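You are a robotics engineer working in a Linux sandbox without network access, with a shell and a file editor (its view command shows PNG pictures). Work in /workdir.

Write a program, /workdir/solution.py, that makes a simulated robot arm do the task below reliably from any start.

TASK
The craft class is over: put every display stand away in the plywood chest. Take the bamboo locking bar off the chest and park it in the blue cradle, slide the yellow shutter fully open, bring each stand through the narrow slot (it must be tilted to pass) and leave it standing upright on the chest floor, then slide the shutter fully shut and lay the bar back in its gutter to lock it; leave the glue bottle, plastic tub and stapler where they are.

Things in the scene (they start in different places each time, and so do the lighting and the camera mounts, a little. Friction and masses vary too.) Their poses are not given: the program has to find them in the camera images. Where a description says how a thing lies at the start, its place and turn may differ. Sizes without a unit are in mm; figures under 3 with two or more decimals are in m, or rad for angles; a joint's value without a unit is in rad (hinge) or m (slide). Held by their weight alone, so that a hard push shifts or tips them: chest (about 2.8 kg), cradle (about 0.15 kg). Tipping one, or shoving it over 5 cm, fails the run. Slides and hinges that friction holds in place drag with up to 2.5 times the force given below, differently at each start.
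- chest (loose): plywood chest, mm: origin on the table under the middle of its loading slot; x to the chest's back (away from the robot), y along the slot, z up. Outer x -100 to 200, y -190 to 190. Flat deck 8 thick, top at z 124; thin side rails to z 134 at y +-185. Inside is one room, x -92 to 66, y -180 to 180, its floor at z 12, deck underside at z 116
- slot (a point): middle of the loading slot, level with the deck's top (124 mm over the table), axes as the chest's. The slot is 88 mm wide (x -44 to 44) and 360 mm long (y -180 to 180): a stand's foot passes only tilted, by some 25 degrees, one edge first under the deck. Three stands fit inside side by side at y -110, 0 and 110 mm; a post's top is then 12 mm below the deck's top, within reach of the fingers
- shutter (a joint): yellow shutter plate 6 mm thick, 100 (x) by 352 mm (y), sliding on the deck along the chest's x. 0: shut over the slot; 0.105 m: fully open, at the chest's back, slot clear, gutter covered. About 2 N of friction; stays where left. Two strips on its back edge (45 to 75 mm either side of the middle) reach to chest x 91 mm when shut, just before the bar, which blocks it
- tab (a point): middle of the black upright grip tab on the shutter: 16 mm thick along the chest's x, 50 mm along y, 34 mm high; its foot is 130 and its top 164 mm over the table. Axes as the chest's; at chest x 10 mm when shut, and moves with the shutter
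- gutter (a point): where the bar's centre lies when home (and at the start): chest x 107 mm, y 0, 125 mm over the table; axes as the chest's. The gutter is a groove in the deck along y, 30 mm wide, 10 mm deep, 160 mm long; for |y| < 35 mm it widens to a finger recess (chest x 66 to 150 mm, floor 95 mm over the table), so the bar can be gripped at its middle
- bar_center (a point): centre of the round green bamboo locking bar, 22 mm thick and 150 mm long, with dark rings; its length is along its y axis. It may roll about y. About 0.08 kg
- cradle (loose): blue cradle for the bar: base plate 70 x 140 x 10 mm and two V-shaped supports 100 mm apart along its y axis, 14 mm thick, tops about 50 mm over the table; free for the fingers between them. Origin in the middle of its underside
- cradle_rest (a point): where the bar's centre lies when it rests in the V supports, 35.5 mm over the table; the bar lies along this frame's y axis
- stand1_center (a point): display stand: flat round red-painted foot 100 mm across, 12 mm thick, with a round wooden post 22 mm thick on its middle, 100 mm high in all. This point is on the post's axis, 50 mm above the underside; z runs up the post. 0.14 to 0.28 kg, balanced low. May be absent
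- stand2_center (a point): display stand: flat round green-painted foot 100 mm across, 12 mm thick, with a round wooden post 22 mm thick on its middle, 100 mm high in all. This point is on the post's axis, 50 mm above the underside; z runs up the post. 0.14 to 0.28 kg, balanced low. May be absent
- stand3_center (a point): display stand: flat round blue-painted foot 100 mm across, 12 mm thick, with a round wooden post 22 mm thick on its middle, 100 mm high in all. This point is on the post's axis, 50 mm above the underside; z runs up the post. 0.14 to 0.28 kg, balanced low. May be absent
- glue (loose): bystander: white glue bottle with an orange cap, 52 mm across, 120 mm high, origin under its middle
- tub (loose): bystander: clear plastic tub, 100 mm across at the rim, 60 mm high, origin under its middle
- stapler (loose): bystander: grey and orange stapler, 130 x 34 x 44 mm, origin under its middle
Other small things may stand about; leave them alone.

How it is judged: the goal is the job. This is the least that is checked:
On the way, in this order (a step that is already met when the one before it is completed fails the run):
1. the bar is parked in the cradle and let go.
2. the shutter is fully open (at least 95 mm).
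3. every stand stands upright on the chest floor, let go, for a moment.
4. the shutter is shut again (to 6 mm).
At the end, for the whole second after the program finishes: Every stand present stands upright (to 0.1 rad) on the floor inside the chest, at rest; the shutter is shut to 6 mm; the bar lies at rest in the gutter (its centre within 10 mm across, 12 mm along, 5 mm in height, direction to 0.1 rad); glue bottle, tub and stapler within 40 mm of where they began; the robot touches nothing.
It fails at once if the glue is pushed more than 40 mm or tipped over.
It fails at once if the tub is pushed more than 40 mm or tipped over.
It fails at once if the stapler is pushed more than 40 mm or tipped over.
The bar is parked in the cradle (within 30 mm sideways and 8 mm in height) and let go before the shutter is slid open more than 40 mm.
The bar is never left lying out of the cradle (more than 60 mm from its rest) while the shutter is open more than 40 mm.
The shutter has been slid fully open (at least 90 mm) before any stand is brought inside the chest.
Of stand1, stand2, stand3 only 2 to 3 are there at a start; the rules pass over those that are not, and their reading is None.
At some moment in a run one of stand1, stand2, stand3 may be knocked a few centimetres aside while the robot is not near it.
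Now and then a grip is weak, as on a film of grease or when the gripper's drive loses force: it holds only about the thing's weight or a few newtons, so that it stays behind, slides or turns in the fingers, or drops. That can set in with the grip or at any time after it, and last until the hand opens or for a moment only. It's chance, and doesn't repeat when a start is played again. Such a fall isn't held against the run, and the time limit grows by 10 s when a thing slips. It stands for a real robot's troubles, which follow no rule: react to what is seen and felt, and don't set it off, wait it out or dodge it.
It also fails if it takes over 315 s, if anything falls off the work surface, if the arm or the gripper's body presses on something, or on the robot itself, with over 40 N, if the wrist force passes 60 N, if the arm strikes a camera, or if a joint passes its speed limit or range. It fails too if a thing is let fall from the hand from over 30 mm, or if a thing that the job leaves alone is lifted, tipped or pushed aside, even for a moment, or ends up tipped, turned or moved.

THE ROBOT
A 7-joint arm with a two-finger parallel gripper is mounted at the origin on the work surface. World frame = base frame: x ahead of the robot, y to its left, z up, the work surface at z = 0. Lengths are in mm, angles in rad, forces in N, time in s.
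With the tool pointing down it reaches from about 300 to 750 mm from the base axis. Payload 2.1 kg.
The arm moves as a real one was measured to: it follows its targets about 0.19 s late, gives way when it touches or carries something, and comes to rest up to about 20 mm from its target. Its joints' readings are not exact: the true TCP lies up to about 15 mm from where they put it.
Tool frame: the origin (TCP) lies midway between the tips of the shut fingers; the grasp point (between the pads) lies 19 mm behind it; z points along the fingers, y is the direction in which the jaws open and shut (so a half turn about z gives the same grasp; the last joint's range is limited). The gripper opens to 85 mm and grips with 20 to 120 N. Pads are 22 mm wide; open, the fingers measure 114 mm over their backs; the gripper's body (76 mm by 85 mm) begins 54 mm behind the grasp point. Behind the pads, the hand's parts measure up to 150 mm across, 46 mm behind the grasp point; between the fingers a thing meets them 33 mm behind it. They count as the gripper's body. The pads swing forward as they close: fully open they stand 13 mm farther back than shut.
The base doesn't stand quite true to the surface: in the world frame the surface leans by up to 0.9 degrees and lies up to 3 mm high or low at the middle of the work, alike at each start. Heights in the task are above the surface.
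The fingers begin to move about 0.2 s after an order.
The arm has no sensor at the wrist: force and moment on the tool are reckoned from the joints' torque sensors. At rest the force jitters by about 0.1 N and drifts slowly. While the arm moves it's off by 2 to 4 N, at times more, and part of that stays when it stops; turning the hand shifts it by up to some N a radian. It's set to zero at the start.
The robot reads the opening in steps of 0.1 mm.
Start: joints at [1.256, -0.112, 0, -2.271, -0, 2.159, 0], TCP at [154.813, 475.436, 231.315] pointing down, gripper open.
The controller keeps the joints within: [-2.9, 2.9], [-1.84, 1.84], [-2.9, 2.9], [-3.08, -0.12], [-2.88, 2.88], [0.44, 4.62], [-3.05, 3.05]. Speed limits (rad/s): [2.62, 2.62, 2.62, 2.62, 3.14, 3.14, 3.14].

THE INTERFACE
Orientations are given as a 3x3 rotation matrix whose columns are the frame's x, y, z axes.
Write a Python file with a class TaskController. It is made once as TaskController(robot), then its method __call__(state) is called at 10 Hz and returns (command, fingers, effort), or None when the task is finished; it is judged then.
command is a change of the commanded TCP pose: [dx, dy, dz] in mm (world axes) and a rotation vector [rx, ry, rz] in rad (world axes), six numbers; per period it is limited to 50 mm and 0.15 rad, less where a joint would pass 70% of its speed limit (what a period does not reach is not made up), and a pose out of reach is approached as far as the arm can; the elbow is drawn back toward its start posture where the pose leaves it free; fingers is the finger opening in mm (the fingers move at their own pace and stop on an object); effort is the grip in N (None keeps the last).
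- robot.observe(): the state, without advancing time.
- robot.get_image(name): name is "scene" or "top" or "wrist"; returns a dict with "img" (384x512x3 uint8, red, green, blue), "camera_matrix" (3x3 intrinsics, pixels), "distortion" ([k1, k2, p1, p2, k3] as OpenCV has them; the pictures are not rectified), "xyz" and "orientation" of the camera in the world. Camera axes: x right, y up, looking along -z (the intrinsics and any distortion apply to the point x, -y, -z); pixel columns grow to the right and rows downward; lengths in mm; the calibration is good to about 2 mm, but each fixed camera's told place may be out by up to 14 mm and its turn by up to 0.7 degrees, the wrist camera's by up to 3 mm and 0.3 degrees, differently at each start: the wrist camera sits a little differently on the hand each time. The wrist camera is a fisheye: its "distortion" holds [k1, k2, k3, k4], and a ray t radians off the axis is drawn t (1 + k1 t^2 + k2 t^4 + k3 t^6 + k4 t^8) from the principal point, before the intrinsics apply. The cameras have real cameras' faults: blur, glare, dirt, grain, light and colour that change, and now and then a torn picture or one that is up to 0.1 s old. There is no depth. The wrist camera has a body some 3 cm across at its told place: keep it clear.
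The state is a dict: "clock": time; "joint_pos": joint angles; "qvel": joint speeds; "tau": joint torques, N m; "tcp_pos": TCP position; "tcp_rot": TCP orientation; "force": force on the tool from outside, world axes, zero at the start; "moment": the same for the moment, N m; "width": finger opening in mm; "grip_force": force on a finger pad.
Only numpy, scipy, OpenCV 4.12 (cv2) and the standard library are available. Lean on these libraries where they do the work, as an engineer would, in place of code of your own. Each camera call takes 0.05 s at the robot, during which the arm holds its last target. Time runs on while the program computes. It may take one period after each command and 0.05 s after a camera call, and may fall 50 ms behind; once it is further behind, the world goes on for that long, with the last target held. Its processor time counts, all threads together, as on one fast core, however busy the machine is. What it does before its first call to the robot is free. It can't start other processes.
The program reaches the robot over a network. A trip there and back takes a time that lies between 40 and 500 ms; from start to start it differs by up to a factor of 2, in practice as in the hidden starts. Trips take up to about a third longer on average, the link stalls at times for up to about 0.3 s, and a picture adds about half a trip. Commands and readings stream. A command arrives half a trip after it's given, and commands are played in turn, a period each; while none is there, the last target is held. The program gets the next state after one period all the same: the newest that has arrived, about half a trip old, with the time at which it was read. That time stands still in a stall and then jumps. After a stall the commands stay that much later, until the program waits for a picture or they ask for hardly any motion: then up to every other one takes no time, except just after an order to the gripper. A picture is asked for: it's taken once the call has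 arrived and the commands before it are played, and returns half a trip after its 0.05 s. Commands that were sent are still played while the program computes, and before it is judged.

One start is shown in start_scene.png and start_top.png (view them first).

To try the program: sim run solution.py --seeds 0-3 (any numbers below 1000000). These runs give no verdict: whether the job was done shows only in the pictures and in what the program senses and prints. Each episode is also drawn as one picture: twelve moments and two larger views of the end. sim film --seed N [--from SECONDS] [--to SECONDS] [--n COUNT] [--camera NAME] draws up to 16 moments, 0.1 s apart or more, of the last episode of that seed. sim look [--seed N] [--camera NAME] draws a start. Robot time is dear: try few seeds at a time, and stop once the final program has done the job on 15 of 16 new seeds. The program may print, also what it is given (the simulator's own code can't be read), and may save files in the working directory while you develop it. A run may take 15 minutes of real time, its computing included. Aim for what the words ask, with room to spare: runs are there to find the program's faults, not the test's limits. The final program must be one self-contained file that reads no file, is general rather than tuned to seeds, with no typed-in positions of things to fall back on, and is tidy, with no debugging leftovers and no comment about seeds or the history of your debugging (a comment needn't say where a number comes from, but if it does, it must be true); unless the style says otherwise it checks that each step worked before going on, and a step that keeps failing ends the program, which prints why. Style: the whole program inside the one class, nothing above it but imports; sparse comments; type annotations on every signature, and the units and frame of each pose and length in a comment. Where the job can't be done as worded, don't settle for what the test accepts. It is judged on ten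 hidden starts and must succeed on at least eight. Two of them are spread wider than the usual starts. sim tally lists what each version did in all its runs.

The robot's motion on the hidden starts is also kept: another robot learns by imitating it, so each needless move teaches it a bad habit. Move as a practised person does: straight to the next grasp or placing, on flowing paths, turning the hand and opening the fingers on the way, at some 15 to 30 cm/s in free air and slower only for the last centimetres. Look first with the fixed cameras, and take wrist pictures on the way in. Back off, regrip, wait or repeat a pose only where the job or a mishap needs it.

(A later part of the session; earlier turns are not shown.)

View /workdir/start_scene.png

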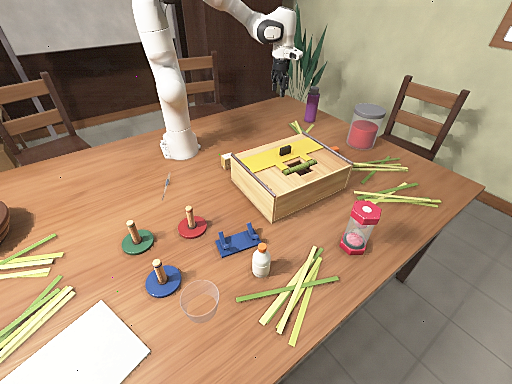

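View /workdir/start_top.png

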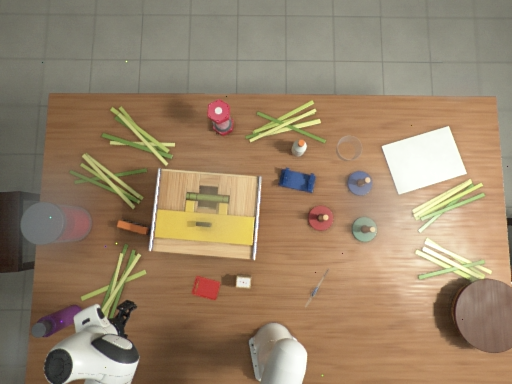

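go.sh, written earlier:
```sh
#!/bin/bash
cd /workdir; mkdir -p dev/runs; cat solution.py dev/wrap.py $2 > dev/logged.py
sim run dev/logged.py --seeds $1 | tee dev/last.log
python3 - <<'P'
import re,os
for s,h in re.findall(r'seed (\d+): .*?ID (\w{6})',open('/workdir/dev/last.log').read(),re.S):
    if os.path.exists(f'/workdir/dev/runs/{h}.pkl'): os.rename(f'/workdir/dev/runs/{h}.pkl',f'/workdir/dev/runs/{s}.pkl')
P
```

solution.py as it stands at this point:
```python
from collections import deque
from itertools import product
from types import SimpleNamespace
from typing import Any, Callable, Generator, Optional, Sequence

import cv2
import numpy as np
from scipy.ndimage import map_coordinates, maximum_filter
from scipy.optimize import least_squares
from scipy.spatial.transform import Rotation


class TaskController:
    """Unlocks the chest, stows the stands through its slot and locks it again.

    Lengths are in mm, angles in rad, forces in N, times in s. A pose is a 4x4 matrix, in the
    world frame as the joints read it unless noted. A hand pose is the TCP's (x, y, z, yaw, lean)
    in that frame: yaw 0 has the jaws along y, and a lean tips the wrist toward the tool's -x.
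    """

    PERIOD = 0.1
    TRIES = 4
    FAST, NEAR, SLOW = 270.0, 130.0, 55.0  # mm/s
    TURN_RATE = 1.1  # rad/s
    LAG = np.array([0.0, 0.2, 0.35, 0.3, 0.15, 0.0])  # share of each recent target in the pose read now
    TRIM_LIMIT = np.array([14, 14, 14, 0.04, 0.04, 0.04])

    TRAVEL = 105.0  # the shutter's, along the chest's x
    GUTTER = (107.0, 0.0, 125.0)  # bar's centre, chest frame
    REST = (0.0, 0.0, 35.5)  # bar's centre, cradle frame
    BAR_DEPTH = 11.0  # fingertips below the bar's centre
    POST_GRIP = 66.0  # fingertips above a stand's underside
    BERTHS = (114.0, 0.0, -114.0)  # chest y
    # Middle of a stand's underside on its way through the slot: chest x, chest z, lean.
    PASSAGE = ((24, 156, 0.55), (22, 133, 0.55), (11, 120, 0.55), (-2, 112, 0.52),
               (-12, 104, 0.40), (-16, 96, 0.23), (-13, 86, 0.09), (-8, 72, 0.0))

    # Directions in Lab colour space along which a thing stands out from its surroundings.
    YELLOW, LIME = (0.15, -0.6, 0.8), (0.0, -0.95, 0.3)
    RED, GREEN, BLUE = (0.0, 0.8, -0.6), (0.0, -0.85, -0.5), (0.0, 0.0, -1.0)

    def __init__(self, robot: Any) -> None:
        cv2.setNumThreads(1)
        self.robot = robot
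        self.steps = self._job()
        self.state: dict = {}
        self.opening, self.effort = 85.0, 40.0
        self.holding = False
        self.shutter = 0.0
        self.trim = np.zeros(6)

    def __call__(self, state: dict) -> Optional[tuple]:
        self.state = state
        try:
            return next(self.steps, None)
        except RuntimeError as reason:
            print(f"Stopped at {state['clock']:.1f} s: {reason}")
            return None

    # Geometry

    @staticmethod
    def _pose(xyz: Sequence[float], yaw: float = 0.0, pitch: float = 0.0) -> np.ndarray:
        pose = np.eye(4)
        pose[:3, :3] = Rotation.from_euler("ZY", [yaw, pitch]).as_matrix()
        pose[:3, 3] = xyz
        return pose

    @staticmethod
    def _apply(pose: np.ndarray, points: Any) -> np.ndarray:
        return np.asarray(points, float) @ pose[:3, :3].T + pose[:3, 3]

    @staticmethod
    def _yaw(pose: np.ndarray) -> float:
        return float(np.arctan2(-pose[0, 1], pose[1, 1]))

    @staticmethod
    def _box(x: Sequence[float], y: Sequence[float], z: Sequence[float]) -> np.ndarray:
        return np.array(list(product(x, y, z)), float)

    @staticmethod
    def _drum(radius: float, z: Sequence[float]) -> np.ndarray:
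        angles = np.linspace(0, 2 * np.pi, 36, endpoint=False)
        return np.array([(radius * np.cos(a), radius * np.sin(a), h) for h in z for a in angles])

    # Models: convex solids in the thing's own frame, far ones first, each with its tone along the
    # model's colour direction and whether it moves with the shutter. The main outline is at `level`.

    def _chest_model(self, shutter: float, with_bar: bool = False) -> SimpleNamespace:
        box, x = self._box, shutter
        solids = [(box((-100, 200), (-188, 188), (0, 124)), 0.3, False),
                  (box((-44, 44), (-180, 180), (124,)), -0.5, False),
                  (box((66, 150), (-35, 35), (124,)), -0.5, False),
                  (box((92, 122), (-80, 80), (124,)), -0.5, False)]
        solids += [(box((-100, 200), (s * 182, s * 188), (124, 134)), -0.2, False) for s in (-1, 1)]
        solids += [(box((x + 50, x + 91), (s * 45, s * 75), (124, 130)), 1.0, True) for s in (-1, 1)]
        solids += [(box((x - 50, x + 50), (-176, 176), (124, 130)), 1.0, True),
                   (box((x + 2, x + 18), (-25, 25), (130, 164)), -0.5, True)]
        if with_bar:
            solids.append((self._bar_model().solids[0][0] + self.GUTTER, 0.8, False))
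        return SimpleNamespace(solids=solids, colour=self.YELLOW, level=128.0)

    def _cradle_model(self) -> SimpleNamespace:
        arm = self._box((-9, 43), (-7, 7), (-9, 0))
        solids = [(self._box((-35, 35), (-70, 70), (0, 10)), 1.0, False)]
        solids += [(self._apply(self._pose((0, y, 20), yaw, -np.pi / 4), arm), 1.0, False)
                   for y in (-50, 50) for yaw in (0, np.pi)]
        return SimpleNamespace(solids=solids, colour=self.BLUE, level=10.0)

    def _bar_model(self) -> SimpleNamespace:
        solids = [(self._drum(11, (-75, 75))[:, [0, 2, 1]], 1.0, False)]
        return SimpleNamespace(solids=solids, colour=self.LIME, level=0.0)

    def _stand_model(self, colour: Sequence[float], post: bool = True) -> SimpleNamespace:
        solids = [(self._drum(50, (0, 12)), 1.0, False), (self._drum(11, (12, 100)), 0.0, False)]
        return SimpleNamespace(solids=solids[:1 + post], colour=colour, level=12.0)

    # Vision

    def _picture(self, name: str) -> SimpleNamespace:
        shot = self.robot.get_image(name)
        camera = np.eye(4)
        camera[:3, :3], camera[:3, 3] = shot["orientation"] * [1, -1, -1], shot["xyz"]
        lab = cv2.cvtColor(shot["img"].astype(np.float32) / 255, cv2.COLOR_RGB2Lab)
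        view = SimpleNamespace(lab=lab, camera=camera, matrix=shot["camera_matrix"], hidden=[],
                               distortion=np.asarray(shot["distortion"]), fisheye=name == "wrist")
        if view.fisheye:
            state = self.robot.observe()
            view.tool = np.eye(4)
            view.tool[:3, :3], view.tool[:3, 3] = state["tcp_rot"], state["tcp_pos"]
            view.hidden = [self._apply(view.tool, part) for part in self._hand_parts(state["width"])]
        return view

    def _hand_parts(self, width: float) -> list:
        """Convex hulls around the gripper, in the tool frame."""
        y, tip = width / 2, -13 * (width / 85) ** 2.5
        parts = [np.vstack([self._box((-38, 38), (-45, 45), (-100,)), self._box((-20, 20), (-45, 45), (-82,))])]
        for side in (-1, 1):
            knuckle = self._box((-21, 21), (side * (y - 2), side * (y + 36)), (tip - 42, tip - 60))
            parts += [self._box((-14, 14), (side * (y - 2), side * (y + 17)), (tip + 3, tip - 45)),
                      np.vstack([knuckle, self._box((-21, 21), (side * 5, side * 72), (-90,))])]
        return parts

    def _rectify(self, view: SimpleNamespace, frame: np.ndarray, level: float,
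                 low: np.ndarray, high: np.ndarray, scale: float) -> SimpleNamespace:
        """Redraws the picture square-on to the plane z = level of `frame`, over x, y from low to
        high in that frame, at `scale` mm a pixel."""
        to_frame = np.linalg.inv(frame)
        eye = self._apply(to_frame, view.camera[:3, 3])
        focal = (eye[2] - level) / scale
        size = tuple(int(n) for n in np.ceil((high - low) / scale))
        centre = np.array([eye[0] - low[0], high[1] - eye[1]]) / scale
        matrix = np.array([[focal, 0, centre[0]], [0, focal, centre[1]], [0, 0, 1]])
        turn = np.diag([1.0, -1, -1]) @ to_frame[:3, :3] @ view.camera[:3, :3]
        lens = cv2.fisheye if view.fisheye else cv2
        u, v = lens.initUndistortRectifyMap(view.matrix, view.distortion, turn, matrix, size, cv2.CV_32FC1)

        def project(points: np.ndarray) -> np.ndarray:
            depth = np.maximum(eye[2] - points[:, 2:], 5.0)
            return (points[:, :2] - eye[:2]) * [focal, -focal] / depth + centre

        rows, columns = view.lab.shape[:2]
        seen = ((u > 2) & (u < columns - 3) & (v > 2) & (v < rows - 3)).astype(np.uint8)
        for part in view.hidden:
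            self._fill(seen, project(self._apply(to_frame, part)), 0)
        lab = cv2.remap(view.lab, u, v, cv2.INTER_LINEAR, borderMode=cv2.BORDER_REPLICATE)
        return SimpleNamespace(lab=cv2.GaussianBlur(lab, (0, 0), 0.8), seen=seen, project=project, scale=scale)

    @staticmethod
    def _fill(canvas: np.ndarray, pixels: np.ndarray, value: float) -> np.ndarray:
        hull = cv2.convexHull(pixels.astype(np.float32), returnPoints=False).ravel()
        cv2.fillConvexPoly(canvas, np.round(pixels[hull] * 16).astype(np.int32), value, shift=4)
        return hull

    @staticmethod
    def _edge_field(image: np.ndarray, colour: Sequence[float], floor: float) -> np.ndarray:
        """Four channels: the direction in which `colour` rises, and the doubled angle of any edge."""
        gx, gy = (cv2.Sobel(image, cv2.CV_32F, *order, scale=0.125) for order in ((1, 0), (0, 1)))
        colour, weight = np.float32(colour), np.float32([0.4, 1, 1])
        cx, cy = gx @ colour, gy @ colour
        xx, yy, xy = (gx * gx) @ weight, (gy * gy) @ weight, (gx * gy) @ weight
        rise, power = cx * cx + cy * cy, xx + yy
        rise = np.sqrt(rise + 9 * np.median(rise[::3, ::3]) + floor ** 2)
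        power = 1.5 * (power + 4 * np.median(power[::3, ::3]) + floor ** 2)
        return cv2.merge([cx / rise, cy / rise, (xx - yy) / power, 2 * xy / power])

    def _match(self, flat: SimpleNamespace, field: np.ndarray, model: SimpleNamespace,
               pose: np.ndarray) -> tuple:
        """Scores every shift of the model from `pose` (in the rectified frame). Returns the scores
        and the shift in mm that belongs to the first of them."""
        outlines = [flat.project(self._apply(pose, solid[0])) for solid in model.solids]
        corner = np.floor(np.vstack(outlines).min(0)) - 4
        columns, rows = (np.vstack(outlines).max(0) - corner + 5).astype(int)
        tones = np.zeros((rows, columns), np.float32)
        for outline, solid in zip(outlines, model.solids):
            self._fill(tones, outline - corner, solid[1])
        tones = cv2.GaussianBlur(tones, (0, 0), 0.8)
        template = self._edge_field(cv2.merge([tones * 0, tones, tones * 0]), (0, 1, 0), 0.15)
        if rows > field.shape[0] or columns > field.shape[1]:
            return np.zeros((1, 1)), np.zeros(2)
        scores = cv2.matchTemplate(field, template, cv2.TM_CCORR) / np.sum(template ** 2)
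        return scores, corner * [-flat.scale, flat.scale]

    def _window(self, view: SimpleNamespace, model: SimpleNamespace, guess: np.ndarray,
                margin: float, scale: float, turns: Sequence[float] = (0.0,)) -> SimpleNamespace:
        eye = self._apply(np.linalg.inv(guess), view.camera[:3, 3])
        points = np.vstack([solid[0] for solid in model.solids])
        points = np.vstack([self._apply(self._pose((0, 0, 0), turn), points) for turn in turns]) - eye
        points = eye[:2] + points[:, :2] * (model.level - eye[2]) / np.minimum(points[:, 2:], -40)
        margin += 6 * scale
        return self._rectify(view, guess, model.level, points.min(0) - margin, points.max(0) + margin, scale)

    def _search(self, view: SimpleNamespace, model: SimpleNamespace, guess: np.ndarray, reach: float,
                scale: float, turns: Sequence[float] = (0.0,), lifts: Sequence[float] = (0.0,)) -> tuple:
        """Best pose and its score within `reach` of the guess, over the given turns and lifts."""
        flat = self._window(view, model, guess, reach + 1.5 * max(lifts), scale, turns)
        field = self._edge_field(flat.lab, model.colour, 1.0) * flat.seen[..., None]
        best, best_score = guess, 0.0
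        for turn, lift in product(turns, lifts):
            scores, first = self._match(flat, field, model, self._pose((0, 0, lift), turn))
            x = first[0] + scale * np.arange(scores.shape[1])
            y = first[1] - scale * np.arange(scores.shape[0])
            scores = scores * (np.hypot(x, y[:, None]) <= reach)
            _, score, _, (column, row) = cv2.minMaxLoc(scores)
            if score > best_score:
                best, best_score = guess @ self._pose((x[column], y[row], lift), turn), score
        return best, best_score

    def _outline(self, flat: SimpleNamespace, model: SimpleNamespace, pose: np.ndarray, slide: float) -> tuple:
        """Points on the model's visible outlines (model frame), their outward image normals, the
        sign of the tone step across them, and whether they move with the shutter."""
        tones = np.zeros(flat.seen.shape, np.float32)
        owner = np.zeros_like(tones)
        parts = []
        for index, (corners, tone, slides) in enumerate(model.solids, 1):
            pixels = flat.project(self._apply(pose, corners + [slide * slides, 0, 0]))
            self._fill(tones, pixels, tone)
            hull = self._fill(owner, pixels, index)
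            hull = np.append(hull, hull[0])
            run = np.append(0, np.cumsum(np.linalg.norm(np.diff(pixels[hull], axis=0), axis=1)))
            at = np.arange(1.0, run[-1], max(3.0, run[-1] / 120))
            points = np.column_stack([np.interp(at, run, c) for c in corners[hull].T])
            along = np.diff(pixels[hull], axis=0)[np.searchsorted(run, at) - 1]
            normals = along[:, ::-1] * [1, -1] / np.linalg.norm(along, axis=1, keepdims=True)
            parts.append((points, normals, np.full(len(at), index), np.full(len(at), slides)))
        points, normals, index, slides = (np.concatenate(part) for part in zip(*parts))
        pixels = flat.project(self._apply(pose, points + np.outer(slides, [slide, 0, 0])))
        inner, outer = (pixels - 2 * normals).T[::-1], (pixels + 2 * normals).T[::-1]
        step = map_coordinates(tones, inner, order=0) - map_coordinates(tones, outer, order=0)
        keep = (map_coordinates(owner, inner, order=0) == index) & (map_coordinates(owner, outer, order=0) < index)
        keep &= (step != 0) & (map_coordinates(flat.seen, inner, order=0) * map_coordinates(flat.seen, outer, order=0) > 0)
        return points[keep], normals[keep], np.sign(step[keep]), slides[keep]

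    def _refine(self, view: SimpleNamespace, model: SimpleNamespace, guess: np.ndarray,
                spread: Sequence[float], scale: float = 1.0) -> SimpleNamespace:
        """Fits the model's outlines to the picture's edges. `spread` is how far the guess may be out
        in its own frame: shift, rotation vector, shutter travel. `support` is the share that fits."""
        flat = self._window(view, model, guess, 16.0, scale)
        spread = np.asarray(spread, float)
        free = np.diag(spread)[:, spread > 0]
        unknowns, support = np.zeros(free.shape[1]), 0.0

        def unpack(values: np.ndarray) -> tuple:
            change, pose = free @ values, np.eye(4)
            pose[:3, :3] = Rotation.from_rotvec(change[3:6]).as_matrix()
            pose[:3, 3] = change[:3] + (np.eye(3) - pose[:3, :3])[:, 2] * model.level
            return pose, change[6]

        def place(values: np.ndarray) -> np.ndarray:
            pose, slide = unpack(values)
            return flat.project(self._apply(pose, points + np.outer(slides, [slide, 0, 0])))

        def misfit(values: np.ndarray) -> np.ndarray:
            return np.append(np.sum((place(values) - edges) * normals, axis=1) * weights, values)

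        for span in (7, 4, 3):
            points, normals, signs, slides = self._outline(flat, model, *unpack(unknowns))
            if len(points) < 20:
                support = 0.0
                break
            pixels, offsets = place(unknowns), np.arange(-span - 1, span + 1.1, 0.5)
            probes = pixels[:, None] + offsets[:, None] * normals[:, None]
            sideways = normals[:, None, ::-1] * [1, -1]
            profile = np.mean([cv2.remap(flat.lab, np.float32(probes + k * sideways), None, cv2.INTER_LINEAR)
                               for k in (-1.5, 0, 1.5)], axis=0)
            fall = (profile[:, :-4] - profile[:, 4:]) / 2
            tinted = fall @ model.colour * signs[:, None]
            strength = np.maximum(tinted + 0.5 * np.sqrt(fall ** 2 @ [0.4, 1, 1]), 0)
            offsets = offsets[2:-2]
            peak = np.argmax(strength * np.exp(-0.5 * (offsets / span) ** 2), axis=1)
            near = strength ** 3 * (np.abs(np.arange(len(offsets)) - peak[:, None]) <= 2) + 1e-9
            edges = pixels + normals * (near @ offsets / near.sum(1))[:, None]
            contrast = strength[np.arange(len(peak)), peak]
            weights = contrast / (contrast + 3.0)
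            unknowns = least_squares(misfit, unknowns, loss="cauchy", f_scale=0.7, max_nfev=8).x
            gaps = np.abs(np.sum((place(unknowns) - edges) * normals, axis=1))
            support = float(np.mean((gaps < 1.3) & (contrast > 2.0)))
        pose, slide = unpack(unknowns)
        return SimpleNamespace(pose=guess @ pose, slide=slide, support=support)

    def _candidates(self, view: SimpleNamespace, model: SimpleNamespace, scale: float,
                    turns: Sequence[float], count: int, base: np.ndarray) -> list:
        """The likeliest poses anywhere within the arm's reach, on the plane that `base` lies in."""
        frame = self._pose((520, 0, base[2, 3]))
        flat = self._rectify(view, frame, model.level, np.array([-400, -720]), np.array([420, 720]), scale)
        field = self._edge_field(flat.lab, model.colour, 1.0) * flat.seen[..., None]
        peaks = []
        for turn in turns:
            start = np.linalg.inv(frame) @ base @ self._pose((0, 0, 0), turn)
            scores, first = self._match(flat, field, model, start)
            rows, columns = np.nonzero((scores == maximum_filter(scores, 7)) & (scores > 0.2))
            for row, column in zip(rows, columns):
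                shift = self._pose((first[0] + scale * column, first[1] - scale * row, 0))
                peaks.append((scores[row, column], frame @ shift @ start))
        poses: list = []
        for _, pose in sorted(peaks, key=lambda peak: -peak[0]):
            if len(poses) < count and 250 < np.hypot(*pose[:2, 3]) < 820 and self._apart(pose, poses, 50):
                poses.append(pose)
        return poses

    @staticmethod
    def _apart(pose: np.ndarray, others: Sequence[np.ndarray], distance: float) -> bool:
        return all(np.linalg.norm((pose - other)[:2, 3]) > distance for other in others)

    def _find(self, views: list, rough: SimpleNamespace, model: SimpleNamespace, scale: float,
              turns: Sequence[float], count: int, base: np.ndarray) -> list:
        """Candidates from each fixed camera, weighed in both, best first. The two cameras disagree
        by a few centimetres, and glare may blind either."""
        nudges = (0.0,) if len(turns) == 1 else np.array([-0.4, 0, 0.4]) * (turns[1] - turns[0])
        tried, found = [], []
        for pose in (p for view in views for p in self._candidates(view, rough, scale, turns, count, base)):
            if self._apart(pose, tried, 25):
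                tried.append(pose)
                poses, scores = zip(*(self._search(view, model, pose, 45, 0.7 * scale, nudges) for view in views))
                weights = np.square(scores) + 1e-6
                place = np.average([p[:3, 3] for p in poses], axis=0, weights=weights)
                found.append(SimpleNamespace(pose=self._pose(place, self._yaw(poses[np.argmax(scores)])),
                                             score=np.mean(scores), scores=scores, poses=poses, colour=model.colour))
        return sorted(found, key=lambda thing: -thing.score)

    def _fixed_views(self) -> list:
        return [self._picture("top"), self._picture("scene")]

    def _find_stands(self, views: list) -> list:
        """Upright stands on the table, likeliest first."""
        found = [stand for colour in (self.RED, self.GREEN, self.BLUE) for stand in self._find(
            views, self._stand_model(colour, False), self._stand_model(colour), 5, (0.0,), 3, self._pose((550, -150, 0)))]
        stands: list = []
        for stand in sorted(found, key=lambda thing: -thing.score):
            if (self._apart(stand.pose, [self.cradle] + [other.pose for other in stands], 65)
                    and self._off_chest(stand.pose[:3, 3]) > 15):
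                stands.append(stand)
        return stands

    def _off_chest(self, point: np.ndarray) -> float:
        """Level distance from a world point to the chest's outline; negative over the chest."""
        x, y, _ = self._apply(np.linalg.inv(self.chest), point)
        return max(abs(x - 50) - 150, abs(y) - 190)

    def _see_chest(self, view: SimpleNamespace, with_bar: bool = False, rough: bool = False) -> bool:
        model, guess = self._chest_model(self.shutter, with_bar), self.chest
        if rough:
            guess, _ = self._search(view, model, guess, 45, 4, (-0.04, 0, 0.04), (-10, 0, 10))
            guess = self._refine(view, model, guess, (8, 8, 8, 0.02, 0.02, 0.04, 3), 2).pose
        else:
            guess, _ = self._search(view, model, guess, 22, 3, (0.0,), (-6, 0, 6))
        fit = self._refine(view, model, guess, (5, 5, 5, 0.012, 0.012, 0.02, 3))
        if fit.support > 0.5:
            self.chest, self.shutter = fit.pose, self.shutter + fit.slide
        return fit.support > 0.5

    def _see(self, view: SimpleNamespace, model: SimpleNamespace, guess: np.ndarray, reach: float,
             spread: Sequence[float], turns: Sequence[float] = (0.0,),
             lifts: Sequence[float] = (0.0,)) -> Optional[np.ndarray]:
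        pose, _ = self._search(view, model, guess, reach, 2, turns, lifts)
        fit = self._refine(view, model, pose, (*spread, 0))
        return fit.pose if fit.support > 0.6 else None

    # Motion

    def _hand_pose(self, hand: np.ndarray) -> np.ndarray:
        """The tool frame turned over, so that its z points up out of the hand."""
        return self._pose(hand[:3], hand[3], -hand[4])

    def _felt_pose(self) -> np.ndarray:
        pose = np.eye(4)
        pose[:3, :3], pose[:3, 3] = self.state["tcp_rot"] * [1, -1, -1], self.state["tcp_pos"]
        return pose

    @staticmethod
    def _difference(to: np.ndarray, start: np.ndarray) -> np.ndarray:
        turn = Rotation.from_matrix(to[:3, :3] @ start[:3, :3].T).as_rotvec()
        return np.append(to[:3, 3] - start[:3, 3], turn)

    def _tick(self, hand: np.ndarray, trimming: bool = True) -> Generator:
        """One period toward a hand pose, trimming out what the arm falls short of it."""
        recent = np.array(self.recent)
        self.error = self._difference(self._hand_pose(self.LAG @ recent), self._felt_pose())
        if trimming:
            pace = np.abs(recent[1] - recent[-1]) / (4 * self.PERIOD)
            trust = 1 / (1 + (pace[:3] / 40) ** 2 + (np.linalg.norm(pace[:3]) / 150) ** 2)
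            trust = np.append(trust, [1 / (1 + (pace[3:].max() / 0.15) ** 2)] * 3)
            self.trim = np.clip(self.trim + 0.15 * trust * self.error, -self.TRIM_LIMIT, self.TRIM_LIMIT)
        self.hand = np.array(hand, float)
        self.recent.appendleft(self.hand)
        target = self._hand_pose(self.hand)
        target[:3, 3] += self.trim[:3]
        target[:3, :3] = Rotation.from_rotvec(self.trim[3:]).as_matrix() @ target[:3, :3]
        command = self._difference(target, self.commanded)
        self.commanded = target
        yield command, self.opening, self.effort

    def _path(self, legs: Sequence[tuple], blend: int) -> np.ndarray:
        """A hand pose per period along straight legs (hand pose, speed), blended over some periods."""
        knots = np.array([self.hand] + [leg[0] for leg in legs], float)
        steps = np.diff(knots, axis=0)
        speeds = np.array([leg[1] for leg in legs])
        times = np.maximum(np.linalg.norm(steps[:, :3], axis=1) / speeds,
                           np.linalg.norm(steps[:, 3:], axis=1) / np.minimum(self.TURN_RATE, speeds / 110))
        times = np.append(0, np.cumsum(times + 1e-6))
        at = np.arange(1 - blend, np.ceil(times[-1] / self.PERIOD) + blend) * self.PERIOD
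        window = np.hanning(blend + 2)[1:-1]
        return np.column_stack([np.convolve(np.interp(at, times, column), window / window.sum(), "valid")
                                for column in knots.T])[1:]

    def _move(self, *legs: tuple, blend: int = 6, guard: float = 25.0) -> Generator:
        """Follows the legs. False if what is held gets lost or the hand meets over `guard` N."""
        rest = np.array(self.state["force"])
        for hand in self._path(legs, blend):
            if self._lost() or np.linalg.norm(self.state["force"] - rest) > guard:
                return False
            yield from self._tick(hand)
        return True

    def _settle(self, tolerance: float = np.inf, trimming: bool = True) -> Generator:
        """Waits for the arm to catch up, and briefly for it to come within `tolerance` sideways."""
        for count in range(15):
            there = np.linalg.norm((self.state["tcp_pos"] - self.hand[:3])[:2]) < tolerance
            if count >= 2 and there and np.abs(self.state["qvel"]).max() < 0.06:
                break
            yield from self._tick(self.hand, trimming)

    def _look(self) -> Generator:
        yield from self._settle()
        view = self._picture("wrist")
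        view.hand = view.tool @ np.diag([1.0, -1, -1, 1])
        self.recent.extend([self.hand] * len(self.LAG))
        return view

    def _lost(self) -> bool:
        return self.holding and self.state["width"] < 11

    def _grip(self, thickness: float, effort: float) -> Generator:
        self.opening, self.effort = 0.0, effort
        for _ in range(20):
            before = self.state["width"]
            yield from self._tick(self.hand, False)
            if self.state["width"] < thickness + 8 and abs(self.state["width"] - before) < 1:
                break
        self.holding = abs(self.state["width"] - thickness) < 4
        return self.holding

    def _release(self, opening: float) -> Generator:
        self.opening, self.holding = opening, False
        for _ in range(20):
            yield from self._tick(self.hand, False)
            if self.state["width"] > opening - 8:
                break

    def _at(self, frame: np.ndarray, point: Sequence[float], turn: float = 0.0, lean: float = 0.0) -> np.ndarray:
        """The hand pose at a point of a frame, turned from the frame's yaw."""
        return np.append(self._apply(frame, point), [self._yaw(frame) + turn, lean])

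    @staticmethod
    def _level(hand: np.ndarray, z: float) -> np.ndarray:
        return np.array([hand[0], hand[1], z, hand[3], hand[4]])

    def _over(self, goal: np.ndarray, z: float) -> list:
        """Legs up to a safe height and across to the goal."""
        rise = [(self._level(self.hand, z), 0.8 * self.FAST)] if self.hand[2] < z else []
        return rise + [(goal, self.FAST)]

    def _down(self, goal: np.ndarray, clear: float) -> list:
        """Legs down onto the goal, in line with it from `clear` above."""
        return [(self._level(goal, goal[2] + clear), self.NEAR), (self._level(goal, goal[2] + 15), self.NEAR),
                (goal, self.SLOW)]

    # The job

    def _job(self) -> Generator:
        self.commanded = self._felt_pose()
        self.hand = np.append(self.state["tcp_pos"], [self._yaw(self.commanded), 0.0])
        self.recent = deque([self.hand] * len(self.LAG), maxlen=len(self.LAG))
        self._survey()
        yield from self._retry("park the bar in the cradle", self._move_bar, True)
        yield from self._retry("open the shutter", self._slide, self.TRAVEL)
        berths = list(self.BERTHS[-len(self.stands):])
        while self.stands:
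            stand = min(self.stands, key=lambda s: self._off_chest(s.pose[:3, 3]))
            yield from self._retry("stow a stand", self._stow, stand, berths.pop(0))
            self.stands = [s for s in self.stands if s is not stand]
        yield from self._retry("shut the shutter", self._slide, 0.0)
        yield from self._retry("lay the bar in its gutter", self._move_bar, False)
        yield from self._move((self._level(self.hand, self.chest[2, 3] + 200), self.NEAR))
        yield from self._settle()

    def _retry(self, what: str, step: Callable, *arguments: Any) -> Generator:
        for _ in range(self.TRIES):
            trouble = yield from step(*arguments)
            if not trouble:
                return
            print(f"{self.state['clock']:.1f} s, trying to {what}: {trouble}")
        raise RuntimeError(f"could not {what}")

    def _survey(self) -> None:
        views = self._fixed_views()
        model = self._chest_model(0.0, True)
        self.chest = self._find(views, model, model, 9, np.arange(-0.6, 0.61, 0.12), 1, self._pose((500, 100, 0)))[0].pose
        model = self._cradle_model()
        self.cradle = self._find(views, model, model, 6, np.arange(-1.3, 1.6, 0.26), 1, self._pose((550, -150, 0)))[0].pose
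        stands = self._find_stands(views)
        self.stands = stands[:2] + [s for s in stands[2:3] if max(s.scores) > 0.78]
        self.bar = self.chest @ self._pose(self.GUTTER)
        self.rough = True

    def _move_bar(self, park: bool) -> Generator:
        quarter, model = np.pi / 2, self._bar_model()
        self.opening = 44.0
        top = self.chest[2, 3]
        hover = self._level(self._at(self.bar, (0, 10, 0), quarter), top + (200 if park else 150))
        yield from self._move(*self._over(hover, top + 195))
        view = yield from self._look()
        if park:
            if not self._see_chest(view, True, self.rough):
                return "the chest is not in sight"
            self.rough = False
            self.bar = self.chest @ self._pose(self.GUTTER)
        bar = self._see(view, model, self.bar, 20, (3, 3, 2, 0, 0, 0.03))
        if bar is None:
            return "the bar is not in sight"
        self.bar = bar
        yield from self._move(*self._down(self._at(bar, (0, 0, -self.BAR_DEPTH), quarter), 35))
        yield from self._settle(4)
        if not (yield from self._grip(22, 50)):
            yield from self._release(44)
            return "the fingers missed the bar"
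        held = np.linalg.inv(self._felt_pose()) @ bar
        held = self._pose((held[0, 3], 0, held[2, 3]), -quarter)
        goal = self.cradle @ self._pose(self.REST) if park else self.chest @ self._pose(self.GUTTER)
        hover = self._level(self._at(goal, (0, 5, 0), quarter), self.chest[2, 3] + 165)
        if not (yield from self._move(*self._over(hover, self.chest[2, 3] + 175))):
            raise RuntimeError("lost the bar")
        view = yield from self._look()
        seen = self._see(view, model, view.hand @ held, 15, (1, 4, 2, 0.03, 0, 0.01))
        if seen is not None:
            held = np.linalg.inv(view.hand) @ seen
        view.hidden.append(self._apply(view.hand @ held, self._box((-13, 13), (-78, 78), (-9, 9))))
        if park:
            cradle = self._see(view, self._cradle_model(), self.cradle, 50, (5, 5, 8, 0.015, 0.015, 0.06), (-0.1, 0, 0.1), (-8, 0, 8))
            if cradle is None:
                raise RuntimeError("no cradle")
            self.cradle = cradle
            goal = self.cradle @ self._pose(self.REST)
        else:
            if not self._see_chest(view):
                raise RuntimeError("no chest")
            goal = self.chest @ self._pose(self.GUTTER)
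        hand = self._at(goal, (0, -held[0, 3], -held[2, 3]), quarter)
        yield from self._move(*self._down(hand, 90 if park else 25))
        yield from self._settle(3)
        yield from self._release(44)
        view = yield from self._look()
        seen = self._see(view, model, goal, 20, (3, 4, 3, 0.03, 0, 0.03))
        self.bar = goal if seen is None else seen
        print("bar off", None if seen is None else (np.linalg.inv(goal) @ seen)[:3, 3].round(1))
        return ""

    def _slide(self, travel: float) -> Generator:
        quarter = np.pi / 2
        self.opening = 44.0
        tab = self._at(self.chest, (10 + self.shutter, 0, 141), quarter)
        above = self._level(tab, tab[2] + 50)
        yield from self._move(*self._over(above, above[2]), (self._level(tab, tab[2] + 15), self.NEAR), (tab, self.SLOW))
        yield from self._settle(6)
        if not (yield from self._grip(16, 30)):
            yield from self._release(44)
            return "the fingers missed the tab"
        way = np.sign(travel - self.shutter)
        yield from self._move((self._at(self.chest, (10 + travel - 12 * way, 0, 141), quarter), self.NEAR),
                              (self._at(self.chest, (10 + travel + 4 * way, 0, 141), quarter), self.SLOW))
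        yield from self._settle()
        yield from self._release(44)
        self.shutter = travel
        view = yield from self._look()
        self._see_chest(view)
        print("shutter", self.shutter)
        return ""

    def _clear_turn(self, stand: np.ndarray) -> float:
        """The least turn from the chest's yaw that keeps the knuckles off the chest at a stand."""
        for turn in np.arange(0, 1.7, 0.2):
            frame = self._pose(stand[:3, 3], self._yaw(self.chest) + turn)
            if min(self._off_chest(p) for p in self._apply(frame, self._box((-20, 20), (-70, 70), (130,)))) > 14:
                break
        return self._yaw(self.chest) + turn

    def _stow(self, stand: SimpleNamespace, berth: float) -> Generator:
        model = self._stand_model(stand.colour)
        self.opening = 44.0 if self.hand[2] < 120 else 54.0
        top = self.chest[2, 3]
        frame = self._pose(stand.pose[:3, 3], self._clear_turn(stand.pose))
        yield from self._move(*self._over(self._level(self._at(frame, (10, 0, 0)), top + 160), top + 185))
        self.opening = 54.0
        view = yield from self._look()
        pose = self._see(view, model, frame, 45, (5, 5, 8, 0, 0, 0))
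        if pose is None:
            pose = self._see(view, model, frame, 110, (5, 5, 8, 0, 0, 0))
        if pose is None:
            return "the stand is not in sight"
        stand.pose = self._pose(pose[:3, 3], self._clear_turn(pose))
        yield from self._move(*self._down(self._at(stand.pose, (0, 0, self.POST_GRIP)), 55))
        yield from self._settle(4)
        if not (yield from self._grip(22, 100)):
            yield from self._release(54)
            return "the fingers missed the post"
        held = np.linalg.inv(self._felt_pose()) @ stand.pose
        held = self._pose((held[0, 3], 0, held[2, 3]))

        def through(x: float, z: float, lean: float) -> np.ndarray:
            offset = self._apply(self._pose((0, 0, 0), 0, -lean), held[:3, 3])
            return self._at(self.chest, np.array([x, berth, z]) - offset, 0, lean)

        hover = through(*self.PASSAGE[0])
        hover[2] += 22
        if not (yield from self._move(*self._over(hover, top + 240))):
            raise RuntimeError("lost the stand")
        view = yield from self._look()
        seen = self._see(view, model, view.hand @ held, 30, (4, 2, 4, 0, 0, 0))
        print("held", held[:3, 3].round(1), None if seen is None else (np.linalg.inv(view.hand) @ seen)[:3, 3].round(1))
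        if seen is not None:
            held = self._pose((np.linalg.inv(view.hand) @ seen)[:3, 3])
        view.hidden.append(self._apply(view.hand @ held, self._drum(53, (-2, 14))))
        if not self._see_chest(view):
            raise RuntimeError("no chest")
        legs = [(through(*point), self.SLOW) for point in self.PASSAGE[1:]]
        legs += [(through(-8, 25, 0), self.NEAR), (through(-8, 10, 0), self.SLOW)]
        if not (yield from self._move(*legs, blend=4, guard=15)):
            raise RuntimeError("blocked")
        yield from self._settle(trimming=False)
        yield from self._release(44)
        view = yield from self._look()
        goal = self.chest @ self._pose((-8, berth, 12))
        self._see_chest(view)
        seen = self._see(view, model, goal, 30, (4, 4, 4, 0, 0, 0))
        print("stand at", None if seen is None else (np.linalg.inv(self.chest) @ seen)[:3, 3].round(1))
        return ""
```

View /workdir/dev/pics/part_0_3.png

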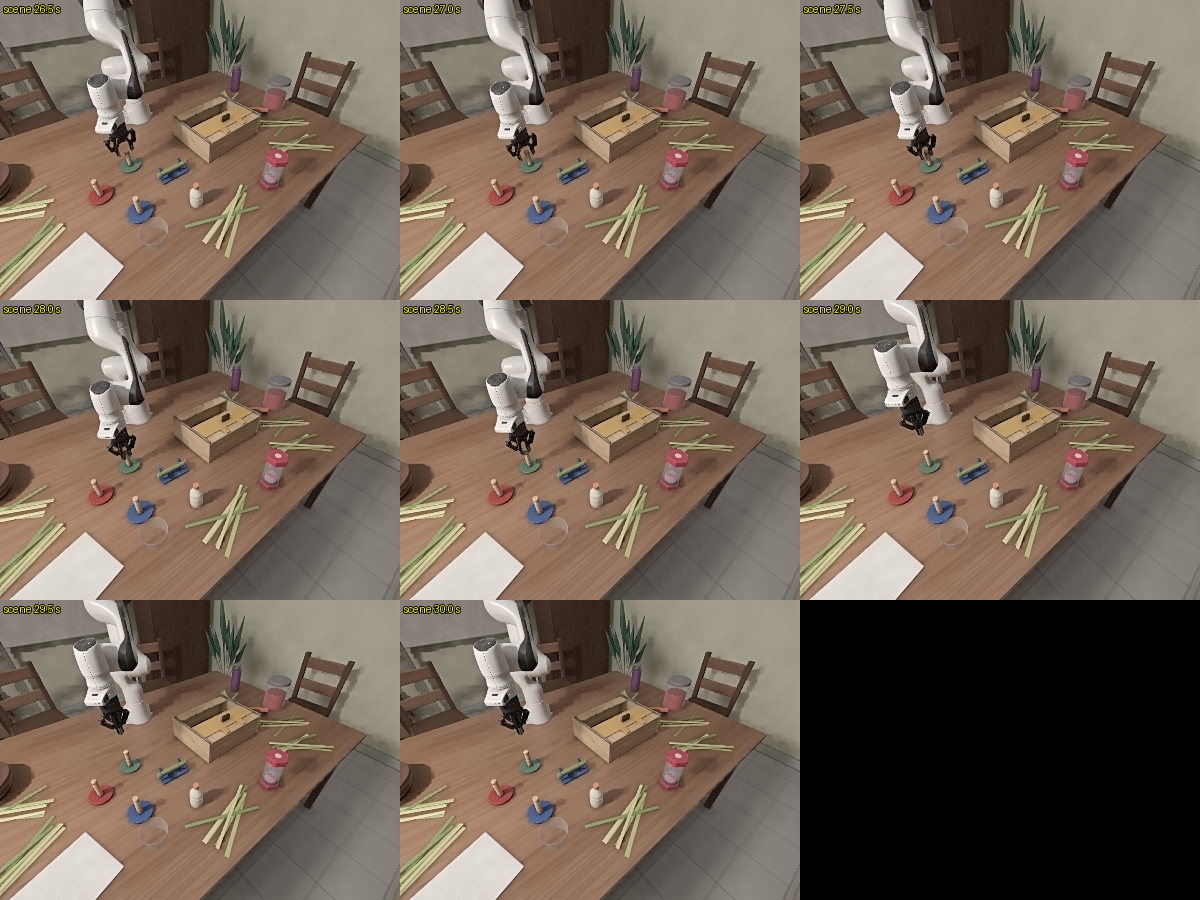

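```bash
cd /workdir; python3 - <<'E'
s=open('solution.py').read()
s=s.replace('''        for count in range(15):
            there = np.linalg.norm((self.state["tcp_pos"] - self.hand[:3])[:2]) < tolerance
            if count >= 2 and there and np.abs(self.state["qvel"]).max() < 0.06:
                break
''','''        before = self.state
        for count in range(15):
            there = np.linalg.norm((self.state["tcp_pos"] - self.hand[:3])[:2]) < tolerance
            still = (np.linalg.norm(self.state["tcp_pos"] - before["tcp_pos"])
                     < 30 * (self.state["clock"] - before["clock"]))
            if count >= 1 and there and still:
                break
            before = self.state
''')
s=s.replace('''            raise RuntimeError("lost the stand")''','''            yield from self._release(54)
            return "lost the stand"''')
open('solution.py','w').write(s)
E
time dev/go.sh 3-6
```

```text
seed 3: ran (85.35 s, 3.31 s of it while the program computed)
  peaks (forces smoothed over 0.04 s; joint_speed as a share of its limit): {'wrist_N': 14.15, 'joint_speed': 0.37}
  printed:
    bar off [-1.6  1.  -1.6]
    shutter 104.9242249428541
    held [ -3.7   0.  -67.3] [ -3.8  -1.6 -65.9]
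    stand at None
    held [ -1.1   0.  -66.6] [ -0.6  -0.5 -64.5]
    stand at None
    held [ -3.7   0.  -66.6] [ -3.7  -1.4 -65.6]
    stand at None
    shutter 15.158505488767485
    bar off [ 2.1 -0.9 -4.6]
    ID 2013c2
seed 4: ran (60.56 s, 3.27 s of it while the program computed)
  peaks (forces smoothed over 0.04 s; joint_speed as a share of its limit): {'wrist_N': 7.99, 'joint_speed': 0.42}
  printed:
    bar off [-1.   2.5 -2.8]
    shutter 104.9657548775076
    held [ -2.7   0.  -70. ] [ -1.5   0.5 -73.4]
    stand at None
    held [ -2.7   0.  -67.8] [ -4.2  -1.2 -65.6]
    stand at None
    54.5 s, trying to stow a stand: lost the stand
    56.8 s, trying to stow a stand: the stand is not in sight
    58.0 s, trying to stow a stand: the stand is not in sight
    59.0 s, trying to stow a stand: the stand is not in sight
    Stopped at 59.0 s: could not stow a stand
    ID f5ebf2
seed 5: ran (43.29 s, 2.93 s of it while the program computed)
  peaks (forces smoothed over 0.04 s; joint_speed as a share of its limit): {'wrist_N': 8.32, 'joint_speed': 0.33}
  printed:
    bar off [-0.2  3.  -3. ]
    shutter 104.96132779796966
    held [ -0.8   0.  -68.6] [ -0.1  -0.2 -68.1]
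    stand at None
    held [ -4.5   0.  -67.8] [ -4.1  -0.3 -67.2]
    Stopped at 41.6 s: no chest
    ID 2559ca
seed 6: ran (70.45 s, 2.51 s of it while the program computed)
  peaks (forces smoothed over 0.04 s; joint_speed as a share of its limit): {'wrist_N': 13.97, 'joint_speed': 0.39}
  printed:
    bar off [-1.3  2.1 -3.7]
    shutter 104.92529095503185
    held [ -3.2   0.  -67.2] [ -4.4  -0.4 -61.7]
    stand at None
    held [ -3.3   0.  -67. ] [ -3.4  -0.1 -67.4]
    stand at None
    shutter 14.584710412489962
    bar off [ 2.6  3.7 -5.4]
    ID 9cc79a
seed 3 drawn, picture: /workdir/pics/film_30_3.png
seed 4 drawn, picture: /workdir/pics/film_30_4.png
seed 5 drawn, picture: /workdir/pics/film_30_5.png
seed 6 drawn, picture: /workdir/pics/film_30_6.png
4 run

real	1m53.719s
user	0m0.077s
sys	0m0.017s
```

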